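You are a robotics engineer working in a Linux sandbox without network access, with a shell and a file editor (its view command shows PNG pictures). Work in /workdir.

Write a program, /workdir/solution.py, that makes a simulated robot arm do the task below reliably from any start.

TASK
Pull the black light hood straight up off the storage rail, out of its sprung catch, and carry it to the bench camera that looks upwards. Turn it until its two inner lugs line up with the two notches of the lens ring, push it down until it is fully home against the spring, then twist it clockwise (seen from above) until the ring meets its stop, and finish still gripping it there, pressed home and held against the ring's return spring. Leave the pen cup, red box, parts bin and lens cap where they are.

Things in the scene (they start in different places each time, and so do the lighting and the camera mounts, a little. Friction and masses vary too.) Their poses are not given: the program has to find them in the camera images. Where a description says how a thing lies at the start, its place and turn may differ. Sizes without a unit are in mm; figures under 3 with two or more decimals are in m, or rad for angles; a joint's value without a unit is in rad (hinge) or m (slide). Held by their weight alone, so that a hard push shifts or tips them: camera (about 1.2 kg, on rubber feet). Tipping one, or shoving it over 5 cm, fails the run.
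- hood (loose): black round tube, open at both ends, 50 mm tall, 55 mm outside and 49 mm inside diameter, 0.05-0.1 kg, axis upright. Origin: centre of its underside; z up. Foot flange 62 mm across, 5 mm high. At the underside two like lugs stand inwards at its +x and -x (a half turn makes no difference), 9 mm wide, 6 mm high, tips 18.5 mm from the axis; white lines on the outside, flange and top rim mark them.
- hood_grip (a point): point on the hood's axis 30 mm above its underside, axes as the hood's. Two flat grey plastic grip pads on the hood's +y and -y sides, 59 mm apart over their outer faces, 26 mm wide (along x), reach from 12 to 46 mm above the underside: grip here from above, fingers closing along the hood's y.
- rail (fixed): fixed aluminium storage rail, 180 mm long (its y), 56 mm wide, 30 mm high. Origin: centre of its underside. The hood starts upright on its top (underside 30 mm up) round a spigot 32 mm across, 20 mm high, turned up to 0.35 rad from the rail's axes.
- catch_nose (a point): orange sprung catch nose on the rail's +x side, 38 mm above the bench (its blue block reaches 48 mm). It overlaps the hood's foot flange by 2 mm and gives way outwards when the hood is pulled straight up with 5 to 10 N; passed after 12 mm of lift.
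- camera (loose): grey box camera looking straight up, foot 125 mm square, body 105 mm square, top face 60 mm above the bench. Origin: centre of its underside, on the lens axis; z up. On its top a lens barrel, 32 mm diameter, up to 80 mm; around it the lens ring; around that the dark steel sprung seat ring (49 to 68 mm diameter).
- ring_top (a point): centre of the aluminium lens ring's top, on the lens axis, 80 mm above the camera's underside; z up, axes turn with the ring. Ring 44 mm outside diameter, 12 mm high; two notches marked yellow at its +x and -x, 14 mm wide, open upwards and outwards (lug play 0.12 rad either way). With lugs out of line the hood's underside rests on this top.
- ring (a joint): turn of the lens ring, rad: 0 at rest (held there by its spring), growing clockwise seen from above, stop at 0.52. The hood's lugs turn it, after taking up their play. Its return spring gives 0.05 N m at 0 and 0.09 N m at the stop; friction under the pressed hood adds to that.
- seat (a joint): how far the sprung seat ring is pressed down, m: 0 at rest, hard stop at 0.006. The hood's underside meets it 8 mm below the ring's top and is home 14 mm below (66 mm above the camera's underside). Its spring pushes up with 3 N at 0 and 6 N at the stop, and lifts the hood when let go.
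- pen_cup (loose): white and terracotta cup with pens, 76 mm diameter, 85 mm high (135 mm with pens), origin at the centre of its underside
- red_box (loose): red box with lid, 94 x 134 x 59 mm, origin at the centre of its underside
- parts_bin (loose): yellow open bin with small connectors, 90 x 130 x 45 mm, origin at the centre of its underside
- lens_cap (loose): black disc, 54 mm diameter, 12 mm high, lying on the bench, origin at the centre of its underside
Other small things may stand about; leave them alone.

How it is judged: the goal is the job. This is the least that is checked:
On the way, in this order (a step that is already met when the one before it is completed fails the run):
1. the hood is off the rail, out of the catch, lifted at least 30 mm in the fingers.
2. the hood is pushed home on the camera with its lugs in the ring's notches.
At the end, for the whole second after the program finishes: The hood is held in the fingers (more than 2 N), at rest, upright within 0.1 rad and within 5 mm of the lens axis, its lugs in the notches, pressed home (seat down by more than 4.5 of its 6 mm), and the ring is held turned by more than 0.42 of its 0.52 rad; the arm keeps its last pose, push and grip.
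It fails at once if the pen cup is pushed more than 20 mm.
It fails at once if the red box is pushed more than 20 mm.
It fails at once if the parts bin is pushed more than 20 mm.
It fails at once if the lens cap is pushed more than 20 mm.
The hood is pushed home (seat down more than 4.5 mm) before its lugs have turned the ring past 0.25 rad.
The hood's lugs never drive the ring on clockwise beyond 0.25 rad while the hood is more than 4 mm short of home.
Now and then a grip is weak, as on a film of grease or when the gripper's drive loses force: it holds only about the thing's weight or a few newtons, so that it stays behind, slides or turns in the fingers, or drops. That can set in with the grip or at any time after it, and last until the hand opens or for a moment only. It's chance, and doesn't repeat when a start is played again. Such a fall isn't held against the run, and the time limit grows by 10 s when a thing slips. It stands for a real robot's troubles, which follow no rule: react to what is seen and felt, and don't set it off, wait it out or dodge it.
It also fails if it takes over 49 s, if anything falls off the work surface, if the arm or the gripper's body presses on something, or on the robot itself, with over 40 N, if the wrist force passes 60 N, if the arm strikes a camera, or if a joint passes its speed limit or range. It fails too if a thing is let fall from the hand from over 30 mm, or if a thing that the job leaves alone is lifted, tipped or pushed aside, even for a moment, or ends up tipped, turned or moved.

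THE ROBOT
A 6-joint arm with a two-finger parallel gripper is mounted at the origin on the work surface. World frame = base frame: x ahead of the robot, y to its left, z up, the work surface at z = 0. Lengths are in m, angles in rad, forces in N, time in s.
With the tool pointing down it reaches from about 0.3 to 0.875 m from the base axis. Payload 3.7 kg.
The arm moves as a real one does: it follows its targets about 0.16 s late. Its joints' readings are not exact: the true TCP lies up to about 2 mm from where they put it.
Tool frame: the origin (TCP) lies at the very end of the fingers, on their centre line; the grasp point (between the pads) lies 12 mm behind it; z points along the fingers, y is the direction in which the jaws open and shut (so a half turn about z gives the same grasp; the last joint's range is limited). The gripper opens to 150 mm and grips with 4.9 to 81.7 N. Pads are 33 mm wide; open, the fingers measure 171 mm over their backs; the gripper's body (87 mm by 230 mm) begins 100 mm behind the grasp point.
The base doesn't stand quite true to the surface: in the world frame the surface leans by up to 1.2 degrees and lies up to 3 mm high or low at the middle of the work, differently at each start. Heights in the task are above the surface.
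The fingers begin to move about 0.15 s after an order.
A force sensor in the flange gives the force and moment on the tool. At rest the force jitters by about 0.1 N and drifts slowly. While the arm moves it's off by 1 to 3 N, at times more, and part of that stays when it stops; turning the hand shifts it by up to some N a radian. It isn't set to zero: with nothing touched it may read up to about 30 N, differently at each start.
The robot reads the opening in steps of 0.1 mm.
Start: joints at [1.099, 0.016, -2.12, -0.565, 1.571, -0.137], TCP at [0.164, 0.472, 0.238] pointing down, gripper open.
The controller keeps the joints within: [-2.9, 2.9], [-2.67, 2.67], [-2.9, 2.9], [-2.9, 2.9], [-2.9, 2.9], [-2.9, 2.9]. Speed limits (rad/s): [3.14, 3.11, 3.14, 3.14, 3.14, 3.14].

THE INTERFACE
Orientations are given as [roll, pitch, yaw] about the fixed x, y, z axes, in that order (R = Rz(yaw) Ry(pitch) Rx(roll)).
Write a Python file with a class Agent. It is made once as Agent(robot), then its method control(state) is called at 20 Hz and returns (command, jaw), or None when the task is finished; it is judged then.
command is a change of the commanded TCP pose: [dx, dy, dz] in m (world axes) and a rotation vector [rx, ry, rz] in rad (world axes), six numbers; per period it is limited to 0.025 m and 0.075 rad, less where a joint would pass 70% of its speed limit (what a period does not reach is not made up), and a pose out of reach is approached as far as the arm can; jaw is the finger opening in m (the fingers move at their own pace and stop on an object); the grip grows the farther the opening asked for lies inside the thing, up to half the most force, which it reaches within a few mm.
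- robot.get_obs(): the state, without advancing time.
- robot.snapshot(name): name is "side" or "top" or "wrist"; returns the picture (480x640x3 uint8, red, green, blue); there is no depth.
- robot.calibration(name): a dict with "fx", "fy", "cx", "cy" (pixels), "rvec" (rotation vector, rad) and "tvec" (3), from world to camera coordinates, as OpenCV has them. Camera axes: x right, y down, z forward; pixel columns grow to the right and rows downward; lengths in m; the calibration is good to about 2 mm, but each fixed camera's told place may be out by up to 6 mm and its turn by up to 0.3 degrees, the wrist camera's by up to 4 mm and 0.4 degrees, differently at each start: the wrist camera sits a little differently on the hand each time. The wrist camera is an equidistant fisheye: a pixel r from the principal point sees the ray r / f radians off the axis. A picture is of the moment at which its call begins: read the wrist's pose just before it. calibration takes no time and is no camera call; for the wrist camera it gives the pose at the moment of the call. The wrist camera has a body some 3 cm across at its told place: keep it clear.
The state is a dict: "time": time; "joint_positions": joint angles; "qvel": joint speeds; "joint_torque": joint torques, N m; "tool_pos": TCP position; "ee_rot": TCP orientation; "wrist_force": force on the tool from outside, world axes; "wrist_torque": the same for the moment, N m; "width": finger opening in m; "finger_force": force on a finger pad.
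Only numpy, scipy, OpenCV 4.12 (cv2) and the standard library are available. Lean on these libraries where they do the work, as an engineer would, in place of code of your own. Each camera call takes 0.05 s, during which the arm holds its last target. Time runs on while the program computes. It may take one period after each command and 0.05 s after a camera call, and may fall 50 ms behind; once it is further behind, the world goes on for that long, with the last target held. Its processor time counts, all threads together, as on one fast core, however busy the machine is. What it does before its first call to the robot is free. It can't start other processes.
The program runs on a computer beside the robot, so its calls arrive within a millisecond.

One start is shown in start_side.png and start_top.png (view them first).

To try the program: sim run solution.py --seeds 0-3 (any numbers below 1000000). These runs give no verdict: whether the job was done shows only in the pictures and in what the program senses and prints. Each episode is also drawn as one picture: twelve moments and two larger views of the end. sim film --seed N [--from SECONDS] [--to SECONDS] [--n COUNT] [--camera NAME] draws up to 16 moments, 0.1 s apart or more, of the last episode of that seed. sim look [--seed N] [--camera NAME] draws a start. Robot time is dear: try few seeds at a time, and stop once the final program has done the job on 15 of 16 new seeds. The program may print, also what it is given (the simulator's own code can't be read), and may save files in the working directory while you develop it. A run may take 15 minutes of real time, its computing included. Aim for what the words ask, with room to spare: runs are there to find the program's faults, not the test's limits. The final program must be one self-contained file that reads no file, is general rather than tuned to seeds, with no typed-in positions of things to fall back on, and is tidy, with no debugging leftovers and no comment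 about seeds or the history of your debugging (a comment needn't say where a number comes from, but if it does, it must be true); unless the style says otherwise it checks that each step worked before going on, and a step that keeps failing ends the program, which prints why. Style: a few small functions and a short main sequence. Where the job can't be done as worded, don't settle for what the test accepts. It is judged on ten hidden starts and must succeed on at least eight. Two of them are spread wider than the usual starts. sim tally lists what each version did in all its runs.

View /workdir/start_side.png

View /workdir/start_top.png

```bash
cd /workdir; ls -la; sim --help; sim run --help; sim look --help; sim film --help; nproc; python3 -V
```

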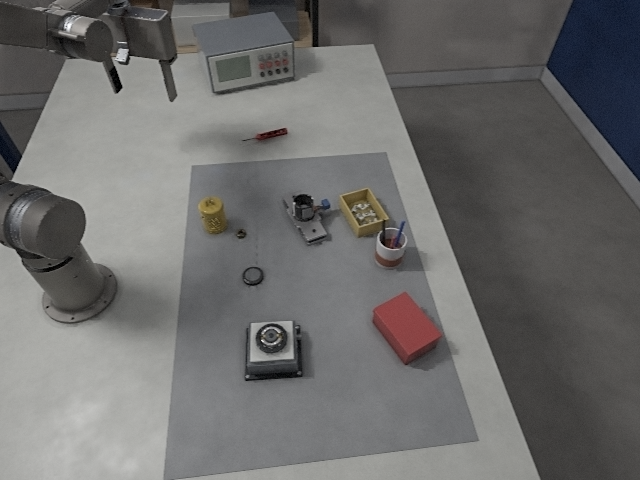

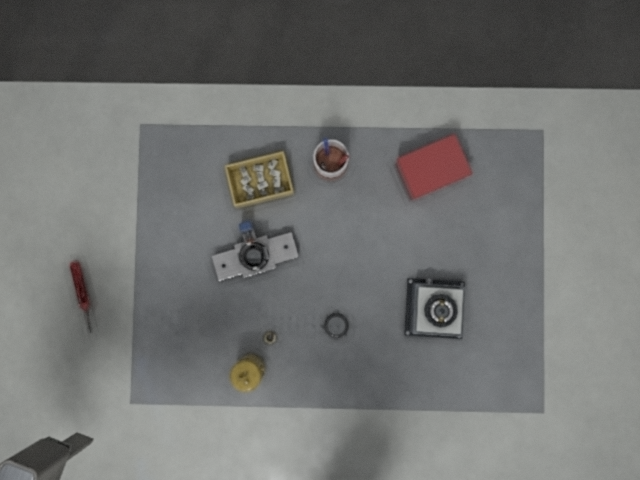

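```text
total 728
drwxr-xr-x  3 agent agent   4096 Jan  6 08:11 .
drwxr-xr-x 23 root  root    4096 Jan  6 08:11 ..
drwxr-xr-x  2 agent agent   4096 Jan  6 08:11 pics
-rw-r--r--  1 agent agent 382452 Jan  1  1970 start_side.png
-rw-r--r--  1 agent agent 345566 Jan  1  1970 start_top.png
usage: sim [-h] {run,look,film,tally} ...

positional arguments:
  {run,look,film,tally}

options:
  -h, --help            show this help message and exit
usage: sim run [-h] [--seeds SEEDS] [--film] program

positional arguments:
  program

options:
  -h, --help     show this help message and exit
  --seeds SEEDS
  --film
usage: sim look [-h] [--seed SEED] [--camera CAMERA]

options:
  -h, --help       show this help message and exit
  --seed SEED
  --camera CAMERA
usage: sim film [-h] [--seed SEED] [--from START] [--to STOP] [--n N]
                [--camera CAMERA]

options:
  -h, --help       show this help message and exit
  --seed SEED
  --from START
  --to STOP
  --n N
  --camera CAMERA
4
Python 3.13.15
```

```bash
cd /workdir; for s in 1 2 3 4 5 6 7 8 9; do sim look --seed $s --camera top; done; sim look --seed 1 --camera wrist; ls pics; python3 -c "import cv2,scipy;print(cv2.__version__,scipy.__version__)"
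```

```text
picture: /workdir/pics/look_1.png
picture: /workdir/pics/look_2.png
picture: /workdir/pics/look_3.png
picture: /workdir/pics/look_4.png
picture: /workdir/pics/look_5.png
picture: /workdir/pics/look_6.png
picture: /workdir/pics/look_7.png
picture: /workdir/pics/look_8.png
picture: /workdir/pics/look_9.png
picture: /workdir/pics/look_10.png
look_1.png
look_10.png
look_2.png
look_3.png
look_4.png
look_5.png
look_6.png
look_7.png
look_8.png
look_9.png
4.12.0 1.16.1
```

```bash
cd /workdir; python3 -c "
import cv2,numpy as np
I=[cv2.imread(f'pics/look_{i}.png') for i in range(1,10)]
print(I[0].shape)
cv2.imwrite('m.png',np.vstack([np.hstack(I[i:i+3]) for i in (0,3,6)]))"
```

View /workdir/m.png

View /workdir/pics/look_10.png

```text
(480, 640, 3)
```

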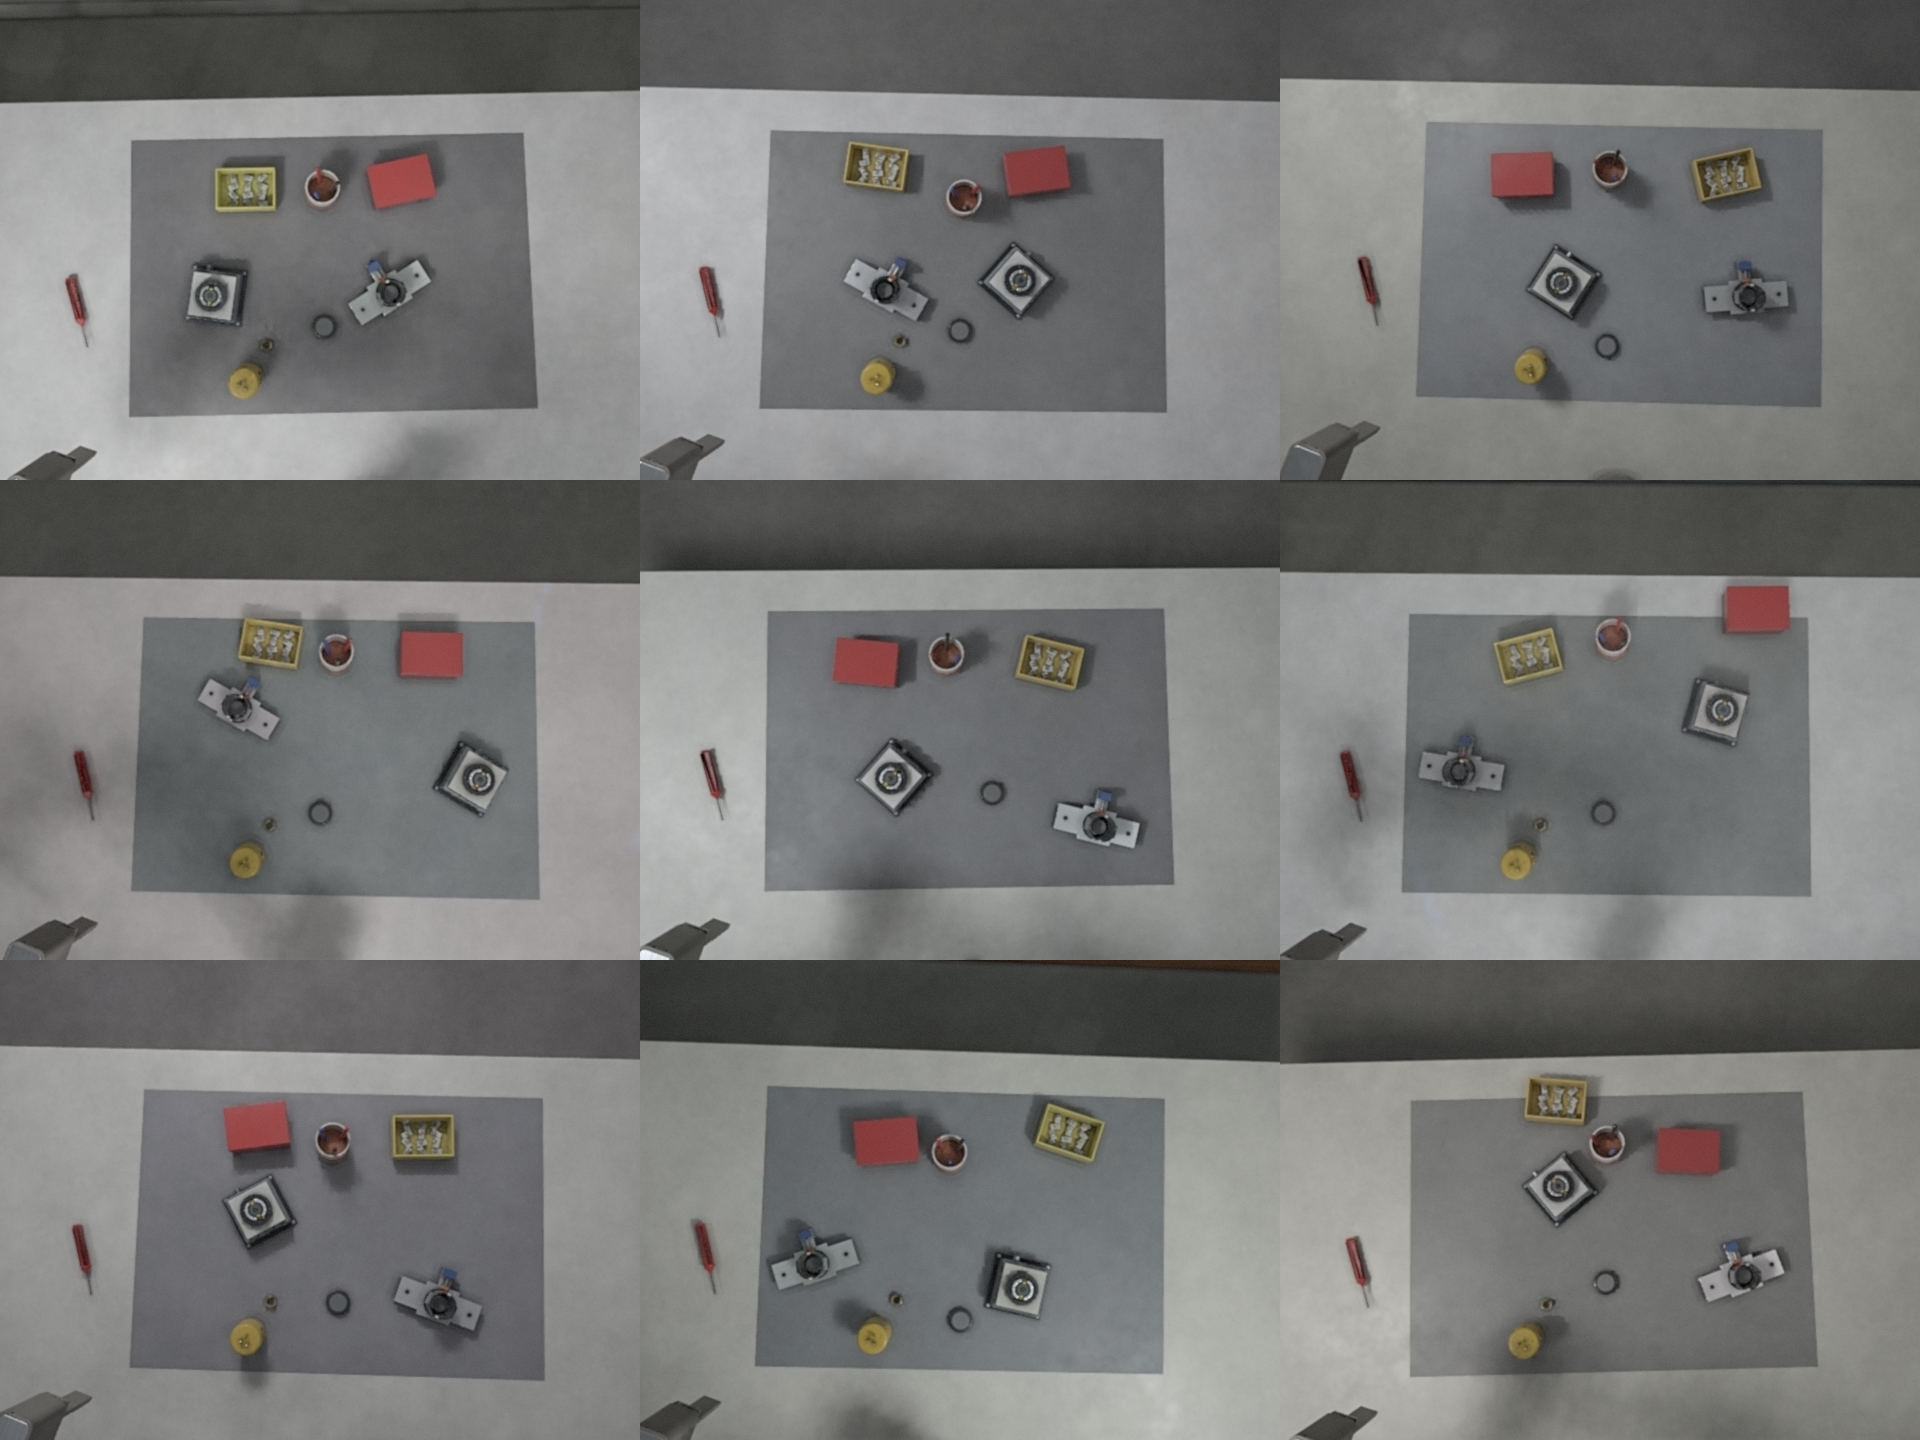

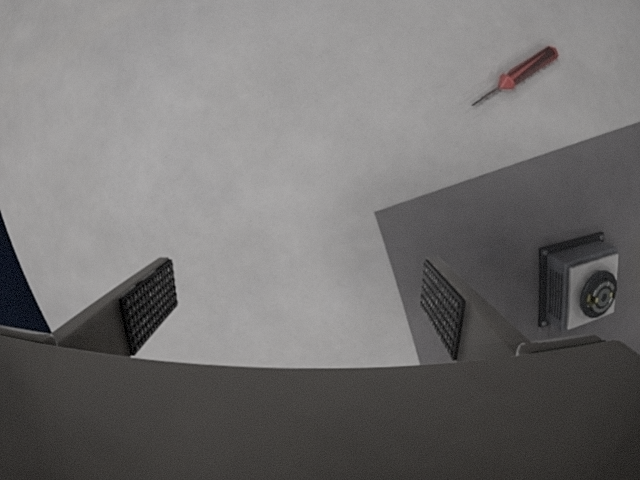

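```bash
cd /workdir; mkdir -p d; cat > probe.py <<'E'
import numpy as np, pickle, os, time
class Agent:
    def __init__(s,r): s.r=r
    def control(s,st):
        out={'st':st}
        for n in ('top','side','wrist'):
            out[n]=(s.r.calibration(n),s.r.snapshot(n)); print(n,out[n][0])
        print(st)
        k=len([f for f in os.listdir('/workdir/d') if f.startswith('s')])
        pickle.dump(out,open(f'/workdir/d/s{time.time():.3f}.pkl','wb'))
        return None
E
sim run probe.py --seeds 1-2; ls d
```

```text
seed 1: ran (1.45 s)
  peaks (forces smoothed over 0.04 s; joint_speed as a share of its limit): {'wrist_N': 0.02, 'joint_speed': 0.0}
  printed:
    top {'fx': 549.7085160837473, 'fy': 549.7085160837473, 'cx': 316.3386710443868, 'cy': 239.37496086306209, 'rvec': array([ 2.16675565, -2.21096209,  0.06943946]), 'tvec': array([0.05145837, 0.61630763, 1.19916211])}
    side {'fx': 461.0611092942021, 'fy': 461.0611092942021, 'cx': 321.9879155683969, 'cy': 239.5464333138866, 'rvec': array([ 2.45440555, -0.19936183,  0.02221569]), 'tvec': array([-0.60145027,  0.15979757,  1.13915397])}
    wrist {'fx': 371.64829954431775, 'fy': 371.64829954431775, 'cx': 321.6524702543796, 'cy': 237.66492637261354, 'rvec': array([-2.86849411,  0.48417952,  0.05906298]), 'tvec': array([-0.01217766,  0.45641351,  0.56547415])}
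    {'time': 0.0, 'joint_positions': array([ 1.0992097 ,  0.01640767, -2.12047008, -0.56428958,  1.57081405,
           -0.13678992]), 'qvel': array([-0.00013762,  0.00031849, -0.00230109, -0.00053185,  0.00252911,
            0.00187627]), 'joint_torque': array([-2.69386025e-01, -1.70188510e+01,  1.68852979e+01, -4.79544038e+00,
           -5.62550676e-04,  2.34472711e-02]), 'tool_pos': array([0.16400123, 0.47174781, 0.23776056]), 'ee_rot': array([-3.14133075e+00,  1.77268411e-03,  1.23599984e+00]), 'wrist_force': array([ 0.74255173, -5.9501124 , -2.54139756]), 'wrist_torque': array([-0.05637094,  0.02671508, -0.06510771]), 'finger_force': 0.0, 'width': 0.15004299999999998}
seed 2: ran (1.45 s)
  peaks (forces smoothed over 0.04 s; joint_speed as a share of its limit): {'wrist_N': 0.02, 'joint_speed': 0.0}
  printed:
    top {'fx': 549.7085160837473, 'fy': 549.7085160837473, 'cx': 316.3386710443868, 'cy': 239.37496086306209, 'rvec': array([ 2.20280927, -2.16999148,  0.09905353]), 'tvec': array([0.01540217, 0.62306871, 1.19415386])}
    side {'fx': 461.0611092942021, 'fy': 461.0611092942021, 'cx': 321.9879155683969, 'cy': 239.5464333138866, 'rvec': array([ 2.46389906, -0.17233538,  0.07576293]), 'tvec': array([-0.6212921 ,  0.12756862,  1.13588024])}
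    wrist {'fx': 371.64829954431775, 'fy': 371.64829954431775, 'cx': 321.6524702543796, 'cy': 237.66492637261354, 'rvec': array([-2.86929058,  0.48434441,  0.05870135]), 'tvec': array([-0.01225289,  0.45697863,  0.56560396])}
    {'time': 0.0, 'joint_positions': array([ 1.0992303 ,  0.01642047, -2.11960918, -0.56427102,  1.57078625,
           -0.1367736 ]), 'qvel': array([-0.00078008, -0.00084792,  0.00140682,  0.0008777 ,  0.00088768,
           -0.00173704]), 'joint_torque': array([ 3.19664301e-02, -1.75680183e+01,  1.81226207e+01, -4.77204470e+00,
           -1.06716068e-02, -1.82152560e-02]), 'tool_pos': array([0.16417267, 0.47208952, 0.23817052]), 'ee_rot': array([-3.14147143e+00,  9.54688633e-04,  1.23600396e+00]), 'wrist_force': array([-0.25183463, -1.98473819, -8.51841728]), 'wrist_torque': array([ 0.07111664,  0.11740398, -0.02824836]), 'finger_force': 0.0, 'width': 0.15004299999999998}
2 run
s1799223109.031.pkl
s1799223109.093.pkl
```

```bash
cd /workdir; python3 -c "
import pickle,glob,numpy as np,cv2
from scipy.spatial.transform import Rotation as R
np.set_printoptions(precision=4,suppress=True)
for f in sorted(glob.glob('d/s*')):
  o=pickle.load(open(f,'rb'));st=o['st']
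  for n in ('top','side','wrist'):
    c=o[n][0];Rc=R.from_rotvec(c['rvec']).as_matrix();p=-Rc.T@c['tvec'];print(n,p)
  Rt=R.from_euler('xyz',st['ee_rot']).as_matrix()
  print(Rt.T@(p-st['tool_pos']));print(Rt.T@Rc.T)
im=o['top'][1][200:360,180:440,::-1]
cv2.imwrite('m.png',cv2.resize(im,None,fx=5,fy=5,interpolation=cv2.INTER_CUBIC))
"
```

View /workdir/m.png

```text
top [0.5263 0.0379 1.2394]
side [ 0.5171 -0.6895  0.9745]
wrist [0.2012 0.5398 0.4439]
[ 0.0759  0.0127 -0.2058]
[[ 0.0002 -0.9728 -0.2315]
 [ 1.      0.0004 -0.0009]
 [ 0.001  -0.2315  0.9728]]
top [0.5397 0.0395 1.236 ]
side [ 0.5402 -0.6788  0.9656]
wrist [0.2011 0.5396 0.4434]
[ 0.0759  0.0127 -0.2058]
[[ 0.0002 -0.9728 -0.2315]
 [ 1.      0.0004 -0.0009]
 [ 0.001  -0.2315  0.9728]]
```

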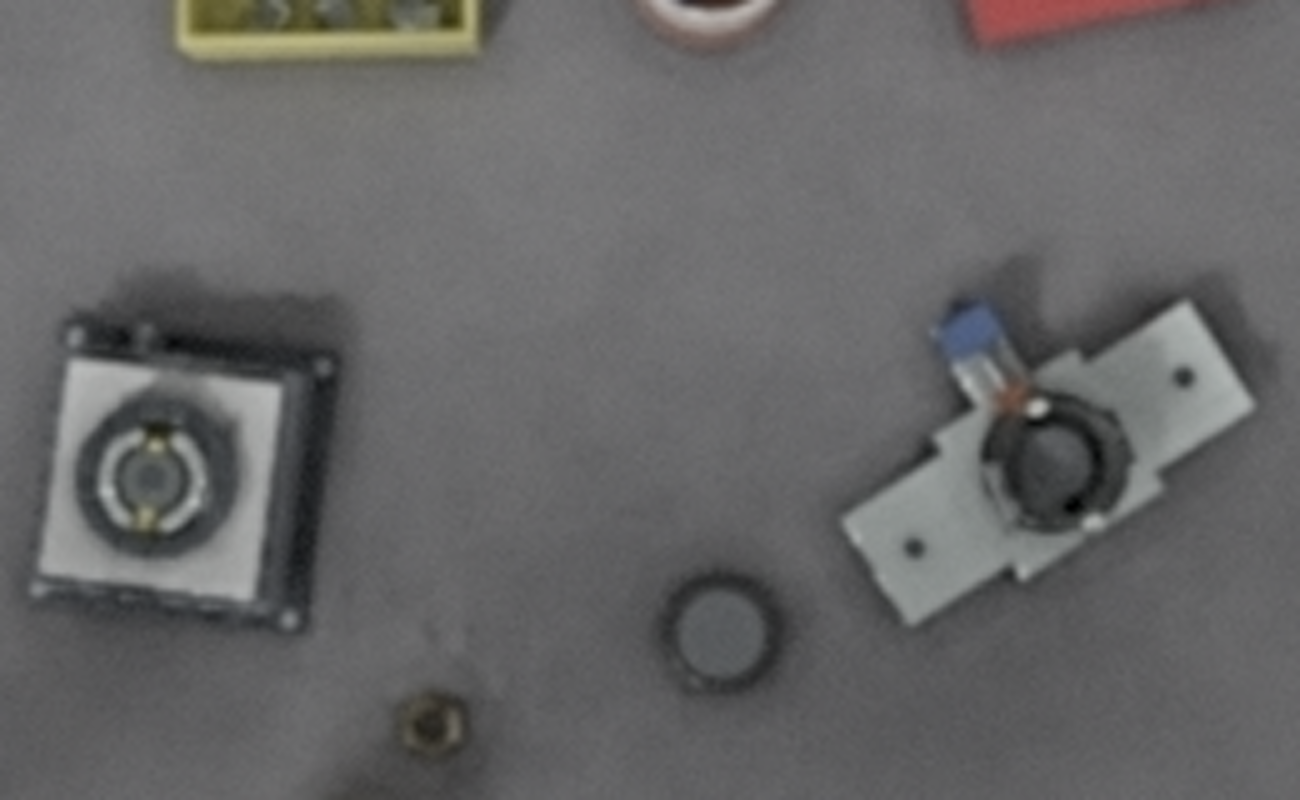

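```bash
cd /workdir; cat > base.py <<'E'
import cv2
import numpy as np
from scipy.spatial.transform import Rotation as Rot
cv2.setNumThreads(1)
class View:
    def __init__(s,cal,img,fish):
        s.img=img;s.fish=fish;s.R=Rot.from_rotvec(cal['rvec']).as_matrix();s.t=np.array(cal['tvec'])
        s.f=np.array([cal['fx'],cal['fy']]);s.c=np.array([cal['cx'],cal['cy']]);s.eye=-s.R.T@s.t
    def project(s,P):
        p=P@s.R.T+s.t
        if not s.fish: return p[...,:2]/p[...,2:]*s.f+s.c
        r=np.linalg.norm(p[...,:2],axis=-1,keepdims=True)+1e-12
        return p[...,:2]/r*np.arctan2(r,p[...,2:])*s.f+s.c
    def sample(s,P,img=None):
        uv=s.project(P).astype(np.float32)
        return cv2.remap(s.img if img is None else img,uv[...,0],uv[...,1],cv2.INTER_LINEAR,borderMode=cv2.BORDER_REPLICATE)
def grid(c,hx,hy,step):
    x,y=np.meshgrid(np.arange(-round(hx/step),round(hx/step)+1)*step,np.arange(-round(hy/step),round(hy/step)+1)*step,indexing='ij')
    return np.stack([x,y,0*x],-1)+c
def rail_t(x,y):
    t=np.where((abs(x)<.028)&(abs(y)<.09),1.,0.3)
    t[np.hypot(x,y)<.031]=0
    return t
def cam_t(x,y):
    r=np.hypot(x,y);m=np.maximum(abs(x),abs(y))
    t=np.where(m<.05,1.,0.1);t[r<.034]=0.1;t[(r<.022)&(r>.016)]=.7
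    return t
def coarse(v,fn,z,half,period):
    step=.003;G=grid([.55,0,z],.35,.55,step);g=v.sample(G).min(-1).astype(np.float32)
    T=grid([0,0,0],half,half,step);best=[];n=len(T)//2
    for a in np.arange(-period/2,period/2,.13):
        c,s=np.cos(a),np.sin(a)
        t=cv2.GaussianBlur(fn(c*T[...,0]+s*T[...,1],-s*T[...,0]+c*T[...,1]).astype(np.float32),(0,0),.8)
        _,m,_,(j,i)=cv2.minMaxLoc(cv2.matchTemplate(g,t,cv2.TM_CCOEFF_NORMED))
        best.append((m,a,G[i+n,j+n]))
    return max(best,key=lambda b:b[0])
E
cat > t1.py <<'E'
from base import *
import pickle,glob,time
o=pickle.load(open(sorted(glob.glob('d/s*'))[0],'rb'))
for i in range(1,10):
    v=View(o['top'][0],cv2.imread(f'pics/look_{i}.png')[...,::-1].copy(),False)
    t=time.time()
    a=coarse(v,rail_t,.03,.095,np.pi);b=coarse(v,cam_t,.06,.06,np.pi/2)
    print(i,a,v.project(a[2]).round(),b,v.project(b[2]).round(),time.time()-t)
E
python3 t1.py
```

```text
1 (0.7002391219139099, np.float64(0.5092036732051017), array([ 0.508, -0.138,  0.03 ])) [390. 292.] (0.7788702249526978, np.float64(-0.13539816339744826), array([0.496, 0.249, 0.06 ])) [210. 296.] 0.05860185623168945
2 (0.5679833889007568, np.float64(-0.5307963267948974), array([0.508, 0.18 , 0.03 ])) [245. 290.] (0.7966047525405884, np.float64(-0.7853981633974483), array([ 0.535, -0.111,  0.06 ])) [379. 280.] 0.054924726486206055
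3 (0.4434535801410675, np.float64(0.11920367320510206), array([ 0.505, -0.306,  0.03 ])) [466. 295.] (0.7284359335899353, np.float64(-0.5253981633974483), array([0.526, 0.099, 0.06 ])) [281. 283.] 0.05225491523742676
4 (0.7126801609992981, np.float64(-0.5307963267948974), array([0.643, 0.201, 0.03 ])) [237. 229.] (0.7048770189285278, np.float64(-0.5253981633974483), array([ 0.496, -0.321,  0.06 ])) [477. 300.] 0.05166220664978027
5 (0.6702273488044739, np.float64(-0.2707963267948976), array([ 0.394, -0.285,  0.03 ])) [457. 346.] (0.7625680565834045, np.float64(-0.6553981633974483), array([0.493, 0.162, 0.06 ])) [251. 298.] 0.05211186408996582
6 (0.5840741395950317, np.float64(-0.14079632679489773), array([0.505, 0.321, 0.03 ])) [180. 291.] (0.7517375946044922, np.float64(-0.26539816339744826), array([ 0.643, -0.243,  0.06 ])) [441. 231.] 0.05226469039916992
7 (0.49316492676734924, np.float64(-0.2707963267948976), array([ 0.403, -0.246,  0.03 ])) [439. 342.] (0.7175220251083374, np.float64(0.5146018366025518), array([0.595, 0.153, 0.06 ])) [257. 250.] 0.05440115928649902
8 (0.6034111380577087, np.float64(0.37920367320510184), array([0.475, 0.333, 0.03 ])) [174. 305.] (0.6629012227058411, np.float64(-0.26539816339744826), array([ 0.433, -0.117,  0.06 ])) [382. 328.] 0.053260087966918945
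9 (0.6732269525527954, np.float64(0.37920367320510184), array([ 0.46 , -0.297,  0.03 ])) [462. 316.] (0.7305722236633301, np.float64(0.6446018366025519), array([0.646, 0.108, 0.06 ])) [278. 227.] 0.052930355072021484
```

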